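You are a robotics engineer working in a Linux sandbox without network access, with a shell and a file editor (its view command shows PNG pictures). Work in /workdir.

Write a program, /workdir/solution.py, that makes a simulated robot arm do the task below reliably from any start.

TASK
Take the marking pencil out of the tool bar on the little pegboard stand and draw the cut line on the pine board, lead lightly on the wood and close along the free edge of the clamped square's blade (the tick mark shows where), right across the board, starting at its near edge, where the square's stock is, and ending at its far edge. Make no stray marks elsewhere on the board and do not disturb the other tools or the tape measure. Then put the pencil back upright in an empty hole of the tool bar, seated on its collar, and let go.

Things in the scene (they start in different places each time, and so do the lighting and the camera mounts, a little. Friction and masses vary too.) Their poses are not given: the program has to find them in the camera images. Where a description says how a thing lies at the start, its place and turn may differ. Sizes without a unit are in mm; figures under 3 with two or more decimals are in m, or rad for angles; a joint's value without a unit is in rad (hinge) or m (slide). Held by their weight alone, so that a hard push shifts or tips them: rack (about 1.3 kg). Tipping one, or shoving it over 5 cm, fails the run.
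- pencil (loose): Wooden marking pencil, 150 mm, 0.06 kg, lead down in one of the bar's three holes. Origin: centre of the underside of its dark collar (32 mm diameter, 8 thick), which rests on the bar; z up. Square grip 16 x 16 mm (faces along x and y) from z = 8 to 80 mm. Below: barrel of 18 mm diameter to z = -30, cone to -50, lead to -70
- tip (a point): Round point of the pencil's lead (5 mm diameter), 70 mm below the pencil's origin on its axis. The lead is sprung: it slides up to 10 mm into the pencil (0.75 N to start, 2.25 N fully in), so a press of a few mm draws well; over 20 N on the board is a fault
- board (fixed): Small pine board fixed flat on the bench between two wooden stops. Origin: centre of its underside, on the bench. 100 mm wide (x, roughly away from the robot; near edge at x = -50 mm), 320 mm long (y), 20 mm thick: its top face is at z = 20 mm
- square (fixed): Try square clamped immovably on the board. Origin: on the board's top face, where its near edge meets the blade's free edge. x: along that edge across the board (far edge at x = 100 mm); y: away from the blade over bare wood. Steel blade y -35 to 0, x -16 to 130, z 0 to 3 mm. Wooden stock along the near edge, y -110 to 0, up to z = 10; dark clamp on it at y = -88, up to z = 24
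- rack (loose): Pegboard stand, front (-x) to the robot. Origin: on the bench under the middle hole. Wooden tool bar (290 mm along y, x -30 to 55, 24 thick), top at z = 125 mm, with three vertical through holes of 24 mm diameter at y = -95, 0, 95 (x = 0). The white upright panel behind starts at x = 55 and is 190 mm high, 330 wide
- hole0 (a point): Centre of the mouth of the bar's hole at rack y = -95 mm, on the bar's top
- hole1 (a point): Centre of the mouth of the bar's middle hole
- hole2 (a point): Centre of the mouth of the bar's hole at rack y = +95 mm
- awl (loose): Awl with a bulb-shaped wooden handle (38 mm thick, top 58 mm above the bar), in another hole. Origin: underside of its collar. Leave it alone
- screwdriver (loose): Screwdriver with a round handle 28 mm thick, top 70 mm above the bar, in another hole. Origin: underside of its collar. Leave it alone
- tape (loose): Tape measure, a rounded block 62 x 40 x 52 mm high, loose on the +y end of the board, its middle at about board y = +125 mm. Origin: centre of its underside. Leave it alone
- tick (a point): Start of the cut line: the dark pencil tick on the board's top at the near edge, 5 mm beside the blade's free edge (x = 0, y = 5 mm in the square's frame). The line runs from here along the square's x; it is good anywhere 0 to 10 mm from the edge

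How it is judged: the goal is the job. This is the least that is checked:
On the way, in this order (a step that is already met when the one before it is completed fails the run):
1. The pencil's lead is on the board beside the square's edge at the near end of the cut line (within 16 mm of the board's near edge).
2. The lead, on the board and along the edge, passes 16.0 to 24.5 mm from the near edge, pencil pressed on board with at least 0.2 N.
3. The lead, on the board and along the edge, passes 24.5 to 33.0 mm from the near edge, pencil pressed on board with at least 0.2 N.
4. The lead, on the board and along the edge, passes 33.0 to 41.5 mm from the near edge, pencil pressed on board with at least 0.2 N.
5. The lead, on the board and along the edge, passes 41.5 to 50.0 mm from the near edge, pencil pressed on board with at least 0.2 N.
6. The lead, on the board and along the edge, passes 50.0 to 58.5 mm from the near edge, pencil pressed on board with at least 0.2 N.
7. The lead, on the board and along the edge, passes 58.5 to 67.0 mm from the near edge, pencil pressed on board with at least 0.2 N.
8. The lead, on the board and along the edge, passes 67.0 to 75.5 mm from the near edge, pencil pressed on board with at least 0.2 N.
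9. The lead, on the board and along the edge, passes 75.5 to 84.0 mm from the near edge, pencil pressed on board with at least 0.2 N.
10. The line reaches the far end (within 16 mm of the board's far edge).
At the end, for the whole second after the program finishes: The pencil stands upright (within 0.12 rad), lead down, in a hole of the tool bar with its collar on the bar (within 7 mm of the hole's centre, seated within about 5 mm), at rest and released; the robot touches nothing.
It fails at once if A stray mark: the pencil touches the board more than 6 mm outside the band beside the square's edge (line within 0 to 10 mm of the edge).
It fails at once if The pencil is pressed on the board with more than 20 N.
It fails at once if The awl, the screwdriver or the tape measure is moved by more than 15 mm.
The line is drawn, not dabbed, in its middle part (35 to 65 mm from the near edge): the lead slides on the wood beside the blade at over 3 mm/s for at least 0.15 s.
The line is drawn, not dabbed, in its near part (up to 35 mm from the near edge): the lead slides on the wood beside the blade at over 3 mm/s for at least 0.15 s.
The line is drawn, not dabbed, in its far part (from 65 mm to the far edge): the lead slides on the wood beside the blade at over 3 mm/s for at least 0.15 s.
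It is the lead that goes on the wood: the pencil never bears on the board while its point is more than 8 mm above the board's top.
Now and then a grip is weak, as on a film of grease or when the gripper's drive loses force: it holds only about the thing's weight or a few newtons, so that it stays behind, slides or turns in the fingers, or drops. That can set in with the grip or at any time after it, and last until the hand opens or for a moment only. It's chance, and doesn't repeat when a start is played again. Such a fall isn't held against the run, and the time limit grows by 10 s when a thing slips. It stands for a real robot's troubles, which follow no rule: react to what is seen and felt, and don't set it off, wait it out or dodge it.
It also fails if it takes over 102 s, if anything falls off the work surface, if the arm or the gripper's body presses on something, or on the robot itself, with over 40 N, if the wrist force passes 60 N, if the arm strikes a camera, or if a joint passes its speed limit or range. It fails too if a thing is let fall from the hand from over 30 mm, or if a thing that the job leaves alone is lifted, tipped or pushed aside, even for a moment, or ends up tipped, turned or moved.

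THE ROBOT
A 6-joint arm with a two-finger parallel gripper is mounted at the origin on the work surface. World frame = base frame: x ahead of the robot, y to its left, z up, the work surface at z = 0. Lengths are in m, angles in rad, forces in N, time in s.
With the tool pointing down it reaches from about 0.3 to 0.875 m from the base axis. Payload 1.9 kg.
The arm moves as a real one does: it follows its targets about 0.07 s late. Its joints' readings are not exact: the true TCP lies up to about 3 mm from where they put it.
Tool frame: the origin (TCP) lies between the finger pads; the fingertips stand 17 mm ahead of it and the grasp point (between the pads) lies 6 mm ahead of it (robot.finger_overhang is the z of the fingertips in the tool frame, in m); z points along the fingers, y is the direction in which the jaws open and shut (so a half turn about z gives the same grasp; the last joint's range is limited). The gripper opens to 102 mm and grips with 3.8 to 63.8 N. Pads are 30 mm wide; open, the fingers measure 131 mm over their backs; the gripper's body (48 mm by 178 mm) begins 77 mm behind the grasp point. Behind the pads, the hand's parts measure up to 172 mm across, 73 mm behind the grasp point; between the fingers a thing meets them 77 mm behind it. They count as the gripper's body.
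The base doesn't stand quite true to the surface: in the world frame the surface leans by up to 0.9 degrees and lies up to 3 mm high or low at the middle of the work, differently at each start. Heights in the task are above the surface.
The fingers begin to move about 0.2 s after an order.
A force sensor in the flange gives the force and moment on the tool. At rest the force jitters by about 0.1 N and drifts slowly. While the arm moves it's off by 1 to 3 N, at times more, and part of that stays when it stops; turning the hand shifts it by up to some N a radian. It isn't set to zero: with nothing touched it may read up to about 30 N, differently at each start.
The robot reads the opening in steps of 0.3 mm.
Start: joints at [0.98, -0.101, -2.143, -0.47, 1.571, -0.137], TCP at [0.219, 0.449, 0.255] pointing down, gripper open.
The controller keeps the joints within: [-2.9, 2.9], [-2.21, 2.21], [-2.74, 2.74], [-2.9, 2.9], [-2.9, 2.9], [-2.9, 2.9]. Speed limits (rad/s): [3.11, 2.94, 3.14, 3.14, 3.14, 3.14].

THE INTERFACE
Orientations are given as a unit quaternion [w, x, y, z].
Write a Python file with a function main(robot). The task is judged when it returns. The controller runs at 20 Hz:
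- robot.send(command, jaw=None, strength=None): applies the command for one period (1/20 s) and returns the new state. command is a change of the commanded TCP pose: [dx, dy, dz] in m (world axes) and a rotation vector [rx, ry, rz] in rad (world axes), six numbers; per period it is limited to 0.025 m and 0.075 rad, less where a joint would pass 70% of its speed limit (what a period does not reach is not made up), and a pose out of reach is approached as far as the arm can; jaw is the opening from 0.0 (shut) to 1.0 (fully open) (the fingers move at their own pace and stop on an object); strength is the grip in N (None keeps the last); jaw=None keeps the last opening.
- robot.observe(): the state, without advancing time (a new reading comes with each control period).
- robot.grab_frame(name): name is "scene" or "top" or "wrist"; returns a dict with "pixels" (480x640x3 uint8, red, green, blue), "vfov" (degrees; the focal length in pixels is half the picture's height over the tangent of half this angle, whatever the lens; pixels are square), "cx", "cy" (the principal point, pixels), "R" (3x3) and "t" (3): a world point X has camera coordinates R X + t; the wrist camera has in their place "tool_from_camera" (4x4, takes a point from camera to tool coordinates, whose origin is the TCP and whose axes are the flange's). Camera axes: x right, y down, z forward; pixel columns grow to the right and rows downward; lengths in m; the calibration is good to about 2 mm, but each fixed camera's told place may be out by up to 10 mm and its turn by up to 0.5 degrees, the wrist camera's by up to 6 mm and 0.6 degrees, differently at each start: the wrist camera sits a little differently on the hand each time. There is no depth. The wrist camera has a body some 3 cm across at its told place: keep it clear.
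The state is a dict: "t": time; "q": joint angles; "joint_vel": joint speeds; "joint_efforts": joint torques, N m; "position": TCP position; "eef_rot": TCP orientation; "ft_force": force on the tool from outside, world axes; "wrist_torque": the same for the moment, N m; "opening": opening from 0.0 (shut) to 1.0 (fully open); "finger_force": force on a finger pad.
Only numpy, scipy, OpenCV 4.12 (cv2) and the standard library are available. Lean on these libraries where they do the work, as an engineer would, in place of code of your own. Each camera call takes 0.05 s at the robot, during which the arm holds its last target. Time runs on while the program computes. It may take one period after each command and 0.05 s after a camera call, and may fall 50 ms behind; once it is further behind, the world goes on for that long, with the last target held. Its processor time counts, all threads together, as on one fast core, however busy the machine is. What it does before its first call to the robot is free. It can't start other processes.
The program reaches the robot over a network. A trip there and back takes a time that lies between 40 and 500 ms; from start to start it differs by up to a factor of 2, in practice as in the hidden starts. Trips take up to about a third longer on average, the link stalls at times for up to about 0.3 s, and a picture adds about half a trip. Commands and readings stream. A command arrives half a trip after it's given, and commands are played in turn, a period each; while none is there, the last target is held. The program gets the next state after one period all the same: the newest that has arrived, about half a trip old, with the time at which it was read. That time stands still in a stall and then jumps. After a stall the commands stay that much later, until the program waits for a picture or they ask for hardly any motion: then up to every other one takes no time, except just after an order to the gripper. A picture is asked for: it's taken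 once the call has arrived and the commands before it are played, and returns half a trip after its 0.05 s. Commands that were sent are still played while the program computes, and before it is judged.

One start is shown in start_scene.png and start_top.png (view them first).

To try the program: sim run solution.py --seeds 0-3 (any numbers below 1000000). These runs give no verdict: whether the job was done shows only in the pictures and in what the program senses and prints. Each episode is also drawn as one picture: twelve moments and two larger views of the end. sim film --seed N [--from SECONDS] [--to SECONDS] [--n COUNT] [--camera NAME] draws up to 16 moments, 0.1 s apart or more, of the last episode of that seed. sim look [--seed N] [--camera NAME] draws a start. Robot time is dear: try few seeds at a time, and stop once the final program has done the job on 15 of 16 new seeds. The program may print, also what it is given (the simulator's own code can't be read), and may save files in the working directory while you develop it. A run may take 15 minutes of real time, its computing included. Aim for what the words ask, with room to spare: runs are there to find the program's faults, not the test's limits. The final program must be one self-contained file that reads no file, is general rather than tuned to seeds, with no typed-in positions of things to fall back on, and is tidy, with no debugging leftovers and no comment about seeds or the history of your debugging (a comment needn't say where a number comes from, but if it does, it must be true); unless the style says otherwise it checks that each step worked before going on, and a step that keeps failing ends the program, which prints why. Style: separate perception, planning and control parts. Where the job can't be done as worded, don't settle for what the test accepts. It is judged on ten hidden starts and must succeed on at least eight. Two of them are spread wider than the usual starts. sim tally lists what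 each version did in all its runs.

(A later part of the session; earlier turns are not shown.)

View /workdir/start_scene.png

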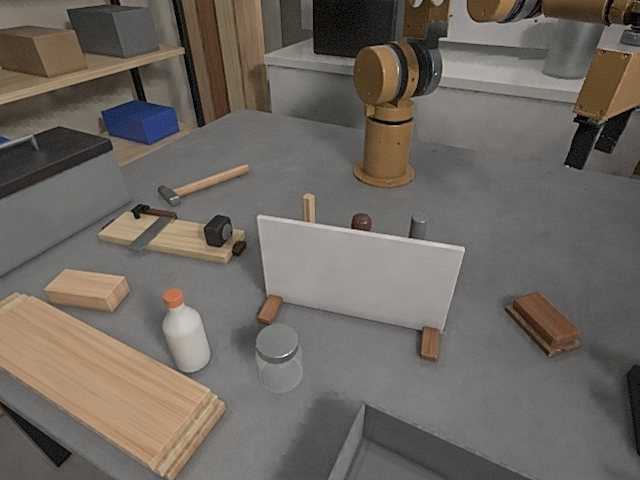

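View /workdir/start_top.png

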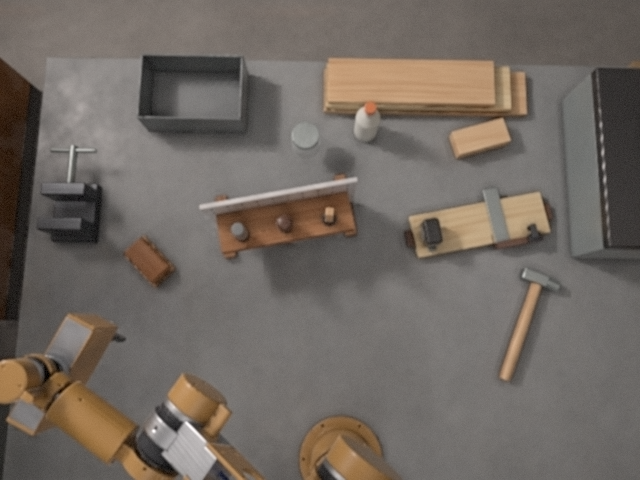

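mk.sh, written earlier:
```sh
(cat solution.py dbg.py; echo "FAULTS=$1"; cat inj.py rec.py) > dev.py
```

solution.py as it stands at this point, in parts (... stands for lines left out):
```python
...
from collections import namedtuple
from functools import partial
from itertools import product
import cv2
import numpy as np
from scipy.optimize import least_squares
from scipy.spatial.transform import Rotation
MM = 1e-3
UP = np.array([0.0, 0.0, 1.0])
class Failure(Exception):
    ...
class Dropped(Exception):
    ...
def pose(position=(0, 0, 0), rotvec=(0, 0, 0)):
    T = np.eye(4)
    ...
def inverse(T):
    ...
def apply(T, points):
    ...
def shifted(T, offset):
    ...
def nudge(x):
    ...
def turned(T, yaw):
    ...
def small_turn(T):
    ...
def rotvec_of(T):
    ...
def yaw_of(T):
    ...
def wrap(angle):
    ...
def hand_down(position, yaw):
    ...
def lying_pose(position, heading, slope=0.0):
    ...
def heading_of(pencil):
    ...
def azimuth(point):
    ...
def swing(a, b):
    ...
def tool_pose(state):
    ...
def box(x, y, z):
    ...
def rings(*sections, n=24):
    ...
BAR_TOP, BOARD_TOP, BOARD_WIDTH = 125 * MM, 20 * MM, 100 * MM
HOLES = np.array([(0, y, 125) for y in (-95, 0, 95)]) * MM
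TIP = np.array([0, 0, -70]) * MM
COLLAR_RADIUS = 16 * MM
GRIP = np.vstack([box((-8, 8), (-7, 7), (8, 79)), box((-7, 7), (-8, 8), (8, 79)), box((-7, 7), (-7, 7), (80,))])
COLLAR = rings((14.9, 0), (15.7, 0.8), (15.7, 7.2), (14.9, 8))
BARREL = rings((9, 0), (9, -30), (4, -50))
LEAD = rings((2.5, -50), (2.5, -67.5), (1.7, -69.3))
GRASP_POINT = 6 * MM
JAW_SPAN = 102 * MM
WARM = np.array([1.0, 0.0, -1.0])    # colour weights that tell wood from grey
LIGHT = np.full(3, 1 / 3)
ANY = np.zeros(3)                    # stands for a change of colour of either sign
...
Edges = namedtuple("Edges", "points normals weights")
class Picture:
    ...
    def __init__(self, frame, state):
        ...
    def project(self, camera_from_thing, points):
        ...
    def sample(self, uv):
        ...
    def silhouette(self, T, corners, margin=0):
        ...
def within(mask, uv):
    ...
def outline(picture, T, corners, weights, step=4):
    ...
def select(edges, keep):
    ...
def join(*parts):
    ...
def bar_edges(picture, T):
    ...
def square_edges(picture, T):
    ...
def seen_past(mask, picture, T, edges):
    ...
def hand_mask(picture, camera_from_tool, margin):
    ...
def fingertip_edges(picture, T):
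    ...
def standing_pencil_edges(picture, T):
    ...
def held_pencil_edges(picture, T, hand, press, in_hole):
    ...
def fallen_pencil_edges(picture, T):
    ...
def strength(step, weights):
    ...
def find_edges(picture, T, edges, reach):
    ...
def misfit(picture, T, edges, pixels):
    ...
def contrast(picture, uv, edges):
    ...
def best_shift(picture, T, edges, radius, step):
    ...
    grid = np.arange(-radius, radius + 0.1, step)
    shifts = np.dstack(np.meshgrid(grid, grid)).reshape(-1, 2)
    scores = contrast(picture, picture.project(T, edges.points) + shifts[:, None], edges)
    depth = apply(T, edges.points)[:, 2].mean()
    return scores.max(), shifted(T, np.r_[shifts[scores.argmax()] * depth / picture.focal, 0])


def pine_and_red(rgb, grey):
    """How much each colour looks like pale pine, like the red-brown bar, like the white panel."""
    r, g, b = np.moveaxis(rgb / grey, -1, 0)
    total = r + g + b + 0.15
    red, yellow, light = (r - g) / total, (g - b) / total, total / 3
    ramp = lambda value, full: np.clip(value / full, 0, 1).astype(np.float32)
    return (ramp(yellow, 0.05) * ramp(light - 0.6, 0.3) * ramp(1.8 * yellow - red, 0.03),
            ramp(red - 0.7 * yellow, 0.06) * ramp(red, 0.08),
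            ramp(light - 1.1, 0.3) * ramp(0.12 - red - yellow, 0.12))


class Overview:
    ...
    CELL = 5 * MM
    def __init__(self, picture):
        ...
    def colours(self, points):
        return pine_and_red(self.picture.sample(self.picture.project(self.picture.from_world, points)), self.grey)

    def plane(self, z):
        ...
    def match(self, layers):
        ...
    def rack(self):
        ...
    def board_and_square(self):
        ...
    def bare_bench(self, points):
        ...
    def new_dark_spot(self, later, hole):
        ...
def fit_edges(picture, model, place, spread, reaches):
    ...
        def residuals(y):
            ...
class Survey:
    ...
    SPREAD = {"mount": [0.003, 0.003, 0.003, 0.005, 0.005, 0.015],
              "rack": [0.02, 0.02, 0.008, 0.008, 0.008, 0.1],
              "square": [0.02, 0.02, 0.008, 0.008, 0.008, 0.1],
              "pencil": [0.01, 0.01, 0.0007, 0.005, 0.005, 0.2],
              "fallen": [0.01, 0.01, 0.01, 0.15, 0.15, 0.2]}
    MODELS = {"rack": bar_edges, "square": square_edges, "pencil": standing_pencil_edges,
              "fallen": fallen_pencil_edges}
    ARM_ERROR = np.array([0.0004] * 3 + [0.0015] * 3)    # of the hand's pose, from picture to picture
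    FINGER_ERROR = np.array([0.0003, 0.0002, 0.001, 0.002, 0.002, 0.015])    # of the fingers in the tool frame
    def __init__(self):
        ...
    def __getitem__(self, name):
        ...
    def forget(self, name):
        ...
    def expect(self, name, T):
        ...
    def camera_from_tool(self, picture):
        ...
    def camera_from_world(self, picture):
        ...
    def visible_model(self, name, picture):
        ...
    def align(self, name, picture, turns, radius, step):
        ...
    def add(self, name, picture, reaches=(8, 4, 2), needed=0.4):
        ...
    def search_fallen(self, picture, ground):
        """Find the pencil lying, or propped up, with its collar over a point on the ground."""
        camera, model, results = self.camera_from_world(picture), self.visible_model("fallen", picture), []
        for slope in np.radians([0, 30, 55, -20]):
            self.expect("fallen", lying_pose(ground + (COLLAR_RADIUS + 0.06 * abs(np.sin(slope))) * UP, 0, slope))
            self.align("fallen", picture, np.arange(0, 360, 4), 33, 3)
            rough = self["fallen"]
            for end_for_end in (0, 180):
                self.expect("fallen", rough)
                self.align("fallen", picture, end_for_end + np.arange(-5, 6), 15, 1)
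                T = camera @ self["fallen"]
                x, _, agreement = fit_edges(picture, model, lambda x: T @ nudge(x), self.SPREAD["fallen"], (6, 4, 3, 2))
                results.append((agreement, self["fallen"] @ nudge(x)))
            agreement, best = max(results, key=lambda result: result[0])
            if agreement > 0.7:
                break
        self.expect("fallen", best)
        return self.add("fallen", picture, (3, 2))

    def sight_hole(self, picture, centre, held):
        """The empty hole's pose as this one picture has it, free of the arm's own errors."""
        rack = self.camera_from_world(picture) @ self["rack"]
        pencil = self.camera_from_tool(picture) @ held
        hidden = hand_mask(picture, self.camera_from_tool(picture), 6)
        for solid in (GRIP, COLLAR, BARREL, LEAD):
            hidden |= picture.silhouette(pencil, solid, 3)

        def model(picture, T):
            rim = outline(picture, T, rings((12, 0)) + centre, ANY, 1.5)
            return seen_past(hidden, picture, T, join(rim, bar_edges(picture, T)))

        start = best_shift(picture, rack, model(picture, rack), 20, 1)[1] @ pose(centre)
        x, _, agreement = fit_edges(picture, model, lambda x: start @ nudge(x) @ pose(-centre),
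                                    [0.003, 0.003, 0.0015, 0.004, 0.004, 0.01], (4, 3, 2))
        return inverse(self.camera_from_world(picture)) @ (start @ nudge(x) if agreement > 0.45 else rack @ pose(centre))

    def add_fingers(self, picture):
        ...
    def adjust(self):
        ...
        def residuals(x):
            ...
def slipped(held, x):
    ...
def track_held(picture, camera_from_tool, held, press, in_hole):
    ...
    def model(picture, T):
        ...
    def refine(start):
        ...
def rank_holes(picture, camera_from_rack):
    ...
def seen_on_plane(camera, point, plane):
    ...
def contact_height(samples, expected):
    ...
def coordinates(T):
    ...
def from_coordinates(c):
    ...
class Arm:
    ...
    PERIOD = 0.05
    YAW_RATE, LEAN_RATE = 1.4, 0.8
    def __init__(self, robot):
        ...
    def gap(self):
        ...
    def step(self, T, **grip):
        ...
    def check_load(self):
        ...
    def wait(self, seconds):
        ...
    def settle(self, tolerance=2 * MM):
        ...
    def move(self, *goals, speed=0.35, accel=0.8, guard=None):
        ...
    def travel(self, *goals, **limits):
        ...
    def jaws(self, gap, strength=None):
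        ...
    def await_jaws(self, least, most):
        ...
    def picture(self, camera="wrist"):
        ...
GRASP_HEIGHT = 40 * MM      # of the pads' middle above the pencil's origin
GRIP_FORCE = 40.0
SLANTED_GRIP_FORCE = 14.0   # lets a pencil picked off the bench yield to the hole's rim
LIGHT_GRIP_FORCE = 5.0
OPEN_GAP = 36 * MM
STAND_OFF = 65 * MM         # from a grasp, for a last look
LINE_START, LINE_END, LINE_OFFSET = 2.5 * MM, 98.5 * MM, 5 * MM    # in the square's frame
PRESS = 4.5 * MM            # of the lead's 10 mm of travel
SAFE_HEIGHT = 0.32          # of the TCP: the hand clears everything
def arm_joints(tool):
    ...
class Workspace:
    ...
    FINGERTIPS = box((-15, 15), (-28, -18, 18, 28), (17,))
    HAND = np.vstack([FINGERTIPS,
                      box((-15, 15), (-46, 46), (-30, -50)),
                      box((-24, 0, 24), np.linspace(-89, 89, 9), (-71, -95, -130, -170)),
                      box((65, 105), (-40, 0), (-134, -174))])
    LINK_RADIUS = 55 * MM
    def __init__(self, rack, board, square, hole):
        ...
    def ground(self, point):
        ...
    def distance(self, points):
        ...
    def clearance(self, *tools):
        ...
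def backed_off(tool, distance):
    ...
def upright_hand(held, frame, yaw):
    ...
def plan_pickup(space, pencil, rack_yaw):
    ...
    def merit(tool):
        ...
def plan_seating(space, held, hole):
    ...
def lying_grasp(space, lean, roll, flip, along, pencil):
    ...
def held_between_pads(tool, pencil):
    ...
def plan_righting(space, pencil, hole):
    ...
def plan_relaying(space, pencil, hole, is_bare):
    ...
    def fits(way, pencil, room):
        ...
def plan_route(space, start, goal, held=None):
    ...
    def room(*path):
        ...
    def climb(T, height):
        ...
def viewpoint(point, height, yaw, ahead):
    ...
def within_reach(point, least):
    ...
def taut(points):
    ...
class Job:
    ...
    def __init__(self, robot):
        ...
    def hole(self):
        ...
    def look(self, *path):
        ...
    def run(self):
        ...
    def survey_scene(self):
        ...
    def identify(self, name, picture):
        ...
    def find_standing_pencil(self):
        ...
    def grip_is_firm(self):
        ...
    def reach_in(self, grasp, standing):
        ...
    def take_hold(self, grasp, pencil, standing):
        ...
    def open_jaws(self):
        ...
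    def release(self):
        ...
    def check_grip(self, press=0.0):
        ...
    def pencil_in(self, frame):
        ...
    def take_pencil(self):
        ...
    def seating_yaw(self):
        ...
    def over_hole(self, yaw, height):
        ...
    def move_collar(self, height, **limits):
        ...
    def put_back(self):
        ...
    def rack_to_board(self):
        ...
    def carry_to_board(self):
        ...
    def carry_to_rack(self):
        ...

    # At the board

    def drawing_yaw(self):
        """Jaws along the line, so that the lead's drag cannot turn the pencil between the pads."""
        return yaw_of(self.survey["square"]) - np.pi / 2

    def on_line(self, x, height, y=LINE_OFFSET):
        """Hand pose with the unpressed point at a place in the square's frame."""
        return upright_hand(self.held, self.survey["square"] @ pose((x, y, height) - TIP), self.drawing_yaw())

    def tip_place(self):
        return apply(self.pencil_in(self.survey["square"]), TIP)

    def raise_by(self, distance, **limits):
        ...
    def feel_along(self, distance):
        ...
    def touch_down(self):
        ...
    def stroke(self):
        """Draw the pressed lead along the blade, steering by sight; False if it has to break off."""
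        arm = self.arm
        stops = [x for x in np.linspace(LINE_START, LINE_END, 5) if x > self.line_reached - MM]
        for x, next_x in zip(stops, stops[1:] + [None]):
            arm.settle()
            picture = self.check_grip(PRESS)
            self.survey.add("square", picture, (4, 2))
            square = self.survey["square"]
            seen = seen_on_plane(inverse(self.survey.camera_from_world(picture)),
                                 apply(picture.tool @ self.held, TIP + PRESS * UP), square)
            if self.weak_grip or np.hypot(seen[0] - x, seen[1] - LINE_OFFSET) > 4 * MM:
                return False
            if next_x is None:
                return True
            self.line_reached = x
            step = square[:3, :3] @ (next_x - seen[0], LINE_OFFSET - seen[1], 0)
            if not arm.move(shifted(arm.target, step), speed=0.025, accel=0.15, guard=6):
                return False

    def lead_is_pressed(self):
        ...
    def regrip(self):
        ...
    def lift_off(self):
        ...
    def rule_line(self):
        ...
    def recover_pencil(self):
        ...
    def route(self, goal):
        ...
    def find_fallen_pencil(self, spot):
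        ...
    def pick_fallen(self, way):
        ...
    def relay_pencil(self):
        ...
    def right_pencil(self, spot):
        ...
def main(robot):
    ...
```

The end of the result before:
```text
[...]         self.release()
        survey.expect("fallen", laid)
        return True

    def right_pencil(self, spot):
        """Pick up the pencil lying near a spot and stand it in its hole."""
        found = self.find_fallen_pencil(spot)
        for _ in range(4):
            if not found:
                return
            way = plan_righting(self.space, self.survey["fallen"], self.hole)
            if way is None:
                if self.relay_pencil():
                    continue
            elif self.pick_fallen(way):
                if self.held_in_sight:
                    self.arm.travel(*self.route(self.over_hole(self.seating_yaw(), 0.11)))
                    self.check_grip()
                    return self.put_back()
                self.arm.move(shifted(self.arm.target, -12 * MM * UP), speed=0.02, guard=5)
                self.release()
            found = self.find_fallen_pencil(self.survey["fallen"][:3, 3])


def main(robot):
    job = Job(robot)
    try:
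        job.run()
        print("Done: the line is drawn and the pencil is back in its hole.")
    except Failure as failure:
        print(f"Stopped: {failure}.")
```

```bash
cd /workdir && python3 - <<'E'
s=open('solution.py').read()
def r(a,b,n=1):
    global s
    assert s.count(a)==n,(a,s.count(a))
    s=s.replace(a,b)
r('''def pine_and_red(rgb, grey):''','''def ramp_to(value, full):
    return np.clip(value / full, 0, 1).astype(np.float32)


def likenesses(rgb, grey):''')
r('''    ramp = lambda value, full: np.clip(value / full, 0, 1).astype(np.float32)
    return (ramp(yellow, 0.05) * ramp(light - 0.6, 0.3) * ramp(1.8 * yellow - red, 0.03),
            ramp(red - 0.7 * yellow, 0.06) * ramp(red, 0.08),
            ramp(light - 1.1, 0.3) * ramp(0.12 - red - yellow, 0.12))''','''    return (ramp_to(yellow, 0.05) * ramp_to(light - 0.6, 0.3) * ramp_to(1.8 * yellow - red, 0.03),
            ramp_to(red - 0.7 * yellow, 0.06) * ramp_to(red, 0.08),
            ramp_to(light - 1.1, 0.3) * ramp_to(0.12 - red - yellow, 0.12))''')
r('return pine_and_red(','return likenesses(')
r('''    def on_line(self, x, height, y=LINE_OFFSET):
        """Hand pose with the unpressed point at a place in the square's frame."""
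        return upright_hand(self.held, self.survey["square"] @ pose((x, y, height) - TIP), self.drawing_yaw())''','''    def on_line(self, x, height):
        """Hand pose with the unpressed point at a height over a place along the cut line."""
        place = self.survey["square"] @ pose((x, LINE_OFFSET, height) - TIP)
        return upright_hand(self.held, place, self.drawing_yaw())''')
r('''            if self.weak_grip or np.hypot(seen[0] - x, seen[1] - LINE_OFFSET) > 4 * MM:
                return False
            if next_x is None:''','''            if self.weak_grip or np.hypot(seen[0] - x, seen[1] - LINE_OFFSET) > 4 * MM:
                break
            if next_x is None:''')
r('''            if not arm.move(shifted(arm.target, step), speed=0.025, accel=0.15, guard=6):
                return False
''','''            if not arm.move(shifted(arm.target, step), speed=0.025, accel=0.15, guard=6):
                break
        return False
''')
r('''        return inverse(self.camera_from_world(picture)) @ (start @ nudge(x) if agreement > 0.45 else rack @ pose(centre))''','''        hole = start @ nudge(x) if agreement > 0.45 else rack @ pose(centre)
        return inverse(self.camera_from_world(picture)) @ hole''')
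r('''                x, _, agreement = fit_edges(picture, model, lambda x: T @ nudge(x), self.SPREAD["fallen"], (6, 4, 3, 2))''','''                x, _, agreement = fit_edges(picture, model, lambda x: T @ nudge(x),
                                            self.SPREAD["fallen"], (6, 4, 3, 2))''')
open('solution.py','w').write(s)
E
awk 'length>120' solution.py; python3 -m pyflakes solution.py 2>&1 | head; grep -n pine_and_red *.py | head
python3 - <<'E'
import ast,re
s=open('/workdir/solution.py').read()
t=ast.parse(s)
for n in ast.walk(t):
    names=[]
    if isinstance(n,(ast.FunctionDef,ast.ClassDef)): names=[n.name]
    if isinstance(n,ast.Assign):
        names=[x.id for tt in n.targets for x in ast.walk(tt) if isinstance(x,ast.Name)]
    for k in names:
        if len(re.findall(r'\b'+k+r'\b',s))<2: print('unused',k)
E
cat mk.sh inj.py; sim tally | tail -30
```

```text
dev.py:314:def pine_and_red(rgb, grey):
dev.py:336:        return pine_and_red(self.picture.sample(self.picture.project(self.picture.from_world, points)), self.grey)
head.py:274:def pine_and_red(rgb, grey):
head.py:296:        return pine_and_red(self.picture.sample(self.picture.project(self.picture.from_world, points)), self.grey)
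probe3.py:218:def pine_and_red(rgb, grey):
probe3.py:240:        return pine_and_red(self.picture.sample(self.picture.project(self.picture.from_world, points)), self.grey)
unused main
unused __getitem__
(cat solution.py dbg.py; echo "FAULTS=$1"; cat inj.py rec.py) > dev.py

# ---- development fault injection: FAULTS = [(job method, nth call, periods after its start, kind)]
_pend=[]; _cnt={}
def _hook(name):
    f=getattr(Job,name)
    def g(self,*a,**k):
        _cnt[name]=_cnt.get(name,0)+1
        for m,n,d,kind in FAULTS:
            if m==name and n==_cnt[name]:
                _pend.append([d,0.0175/JAW_SPAN if kind!='drop' else 0.03/JAW_SPAN]); _pend.append([d+{'slide':1,'stay':14,'drop':8}[kind],0.0])
        return f(self,*a,**k)
    setattr(Job,name,g)
for _n in {f[0] for f in FAULTS}: _hook(_n)
_step=Arm.step
def _istep(self,T,**grip):
    for p in list(_pend):
        p[0]-=1
        if p[0]<0: grip=dict(jaw=p[1]); _pend.remove(p); print('   INJECT',self.state['t'],p[1])
    _step(self,T,**grip)
Arm.step=_istep
versions 1-2: 4 runs
version 3, probe3.py: 1 runs, on seeds 7; peak wrist force 7 N, highest fall 97 mm, largest shift of a thing to be left alone 85 mm
version 4, dev.py: 3 runs, on seeds 8-10; peak wrist force 2 N, highest fall 1 mm, largest shift of a thing to be left alone 0 mm
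version 5, dev.py: 1 runs, on seeds 11; peak wrist force 7 N, highest fall 132 mm, largest shift of a thing to be left alone 1 mm
version 6, dev.py: 2 runs, on seeds 11-12; peak wrist force 10 N, highest fall 137 mm, largest shift of a thing to be left alone 5 mm
version 7, dev.py: 2 runs, on seeds 11-12; peak wrist force 10 N, highest fall 128 mm, largest shift of a thing to be left alone 0 mm
version 8, dev.py: 1 runs, on seeds 11; peak wrist force 9 N, highest fall 122 mm, largest shift of a thing to be left alone 0 mm
version 9, dev.py: 1 runs, on seeds 13; peak wrist force 1 N, highest fall 94 mm, largest shift of a thing to be left alone 0 mm
version 10, dev.py: 2 runs, on seeds 13-14; peak wrist force 58 N, highest fall 103 mm, largest shift of a thing to be left alone 0 mm
version 11, dev.py: 1 runs, on seeds 15; peak wrist force 23 N, highest fall 12 mm, largest shift of a thing to be left alone 10 mm
version 12, dev.py: 2 runs, on seeds 13-14; peak wrist force 9 N, highest fall 92 mm, largest shift of a thing to be left alone 1 mm
version 13, dev.py: 1 runs, on seeds 16; peak wrist force 61 N, highest fall 100 mm, largest shift of a thing to be left alone 0 mm
version 14, dev.py: 6 runs, on seeds 20-25; peak wrist force 3 N, highest fall 0 mm, largest shift of a thing to be left alone 0 mm
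The program as it stands hasn't run.
```

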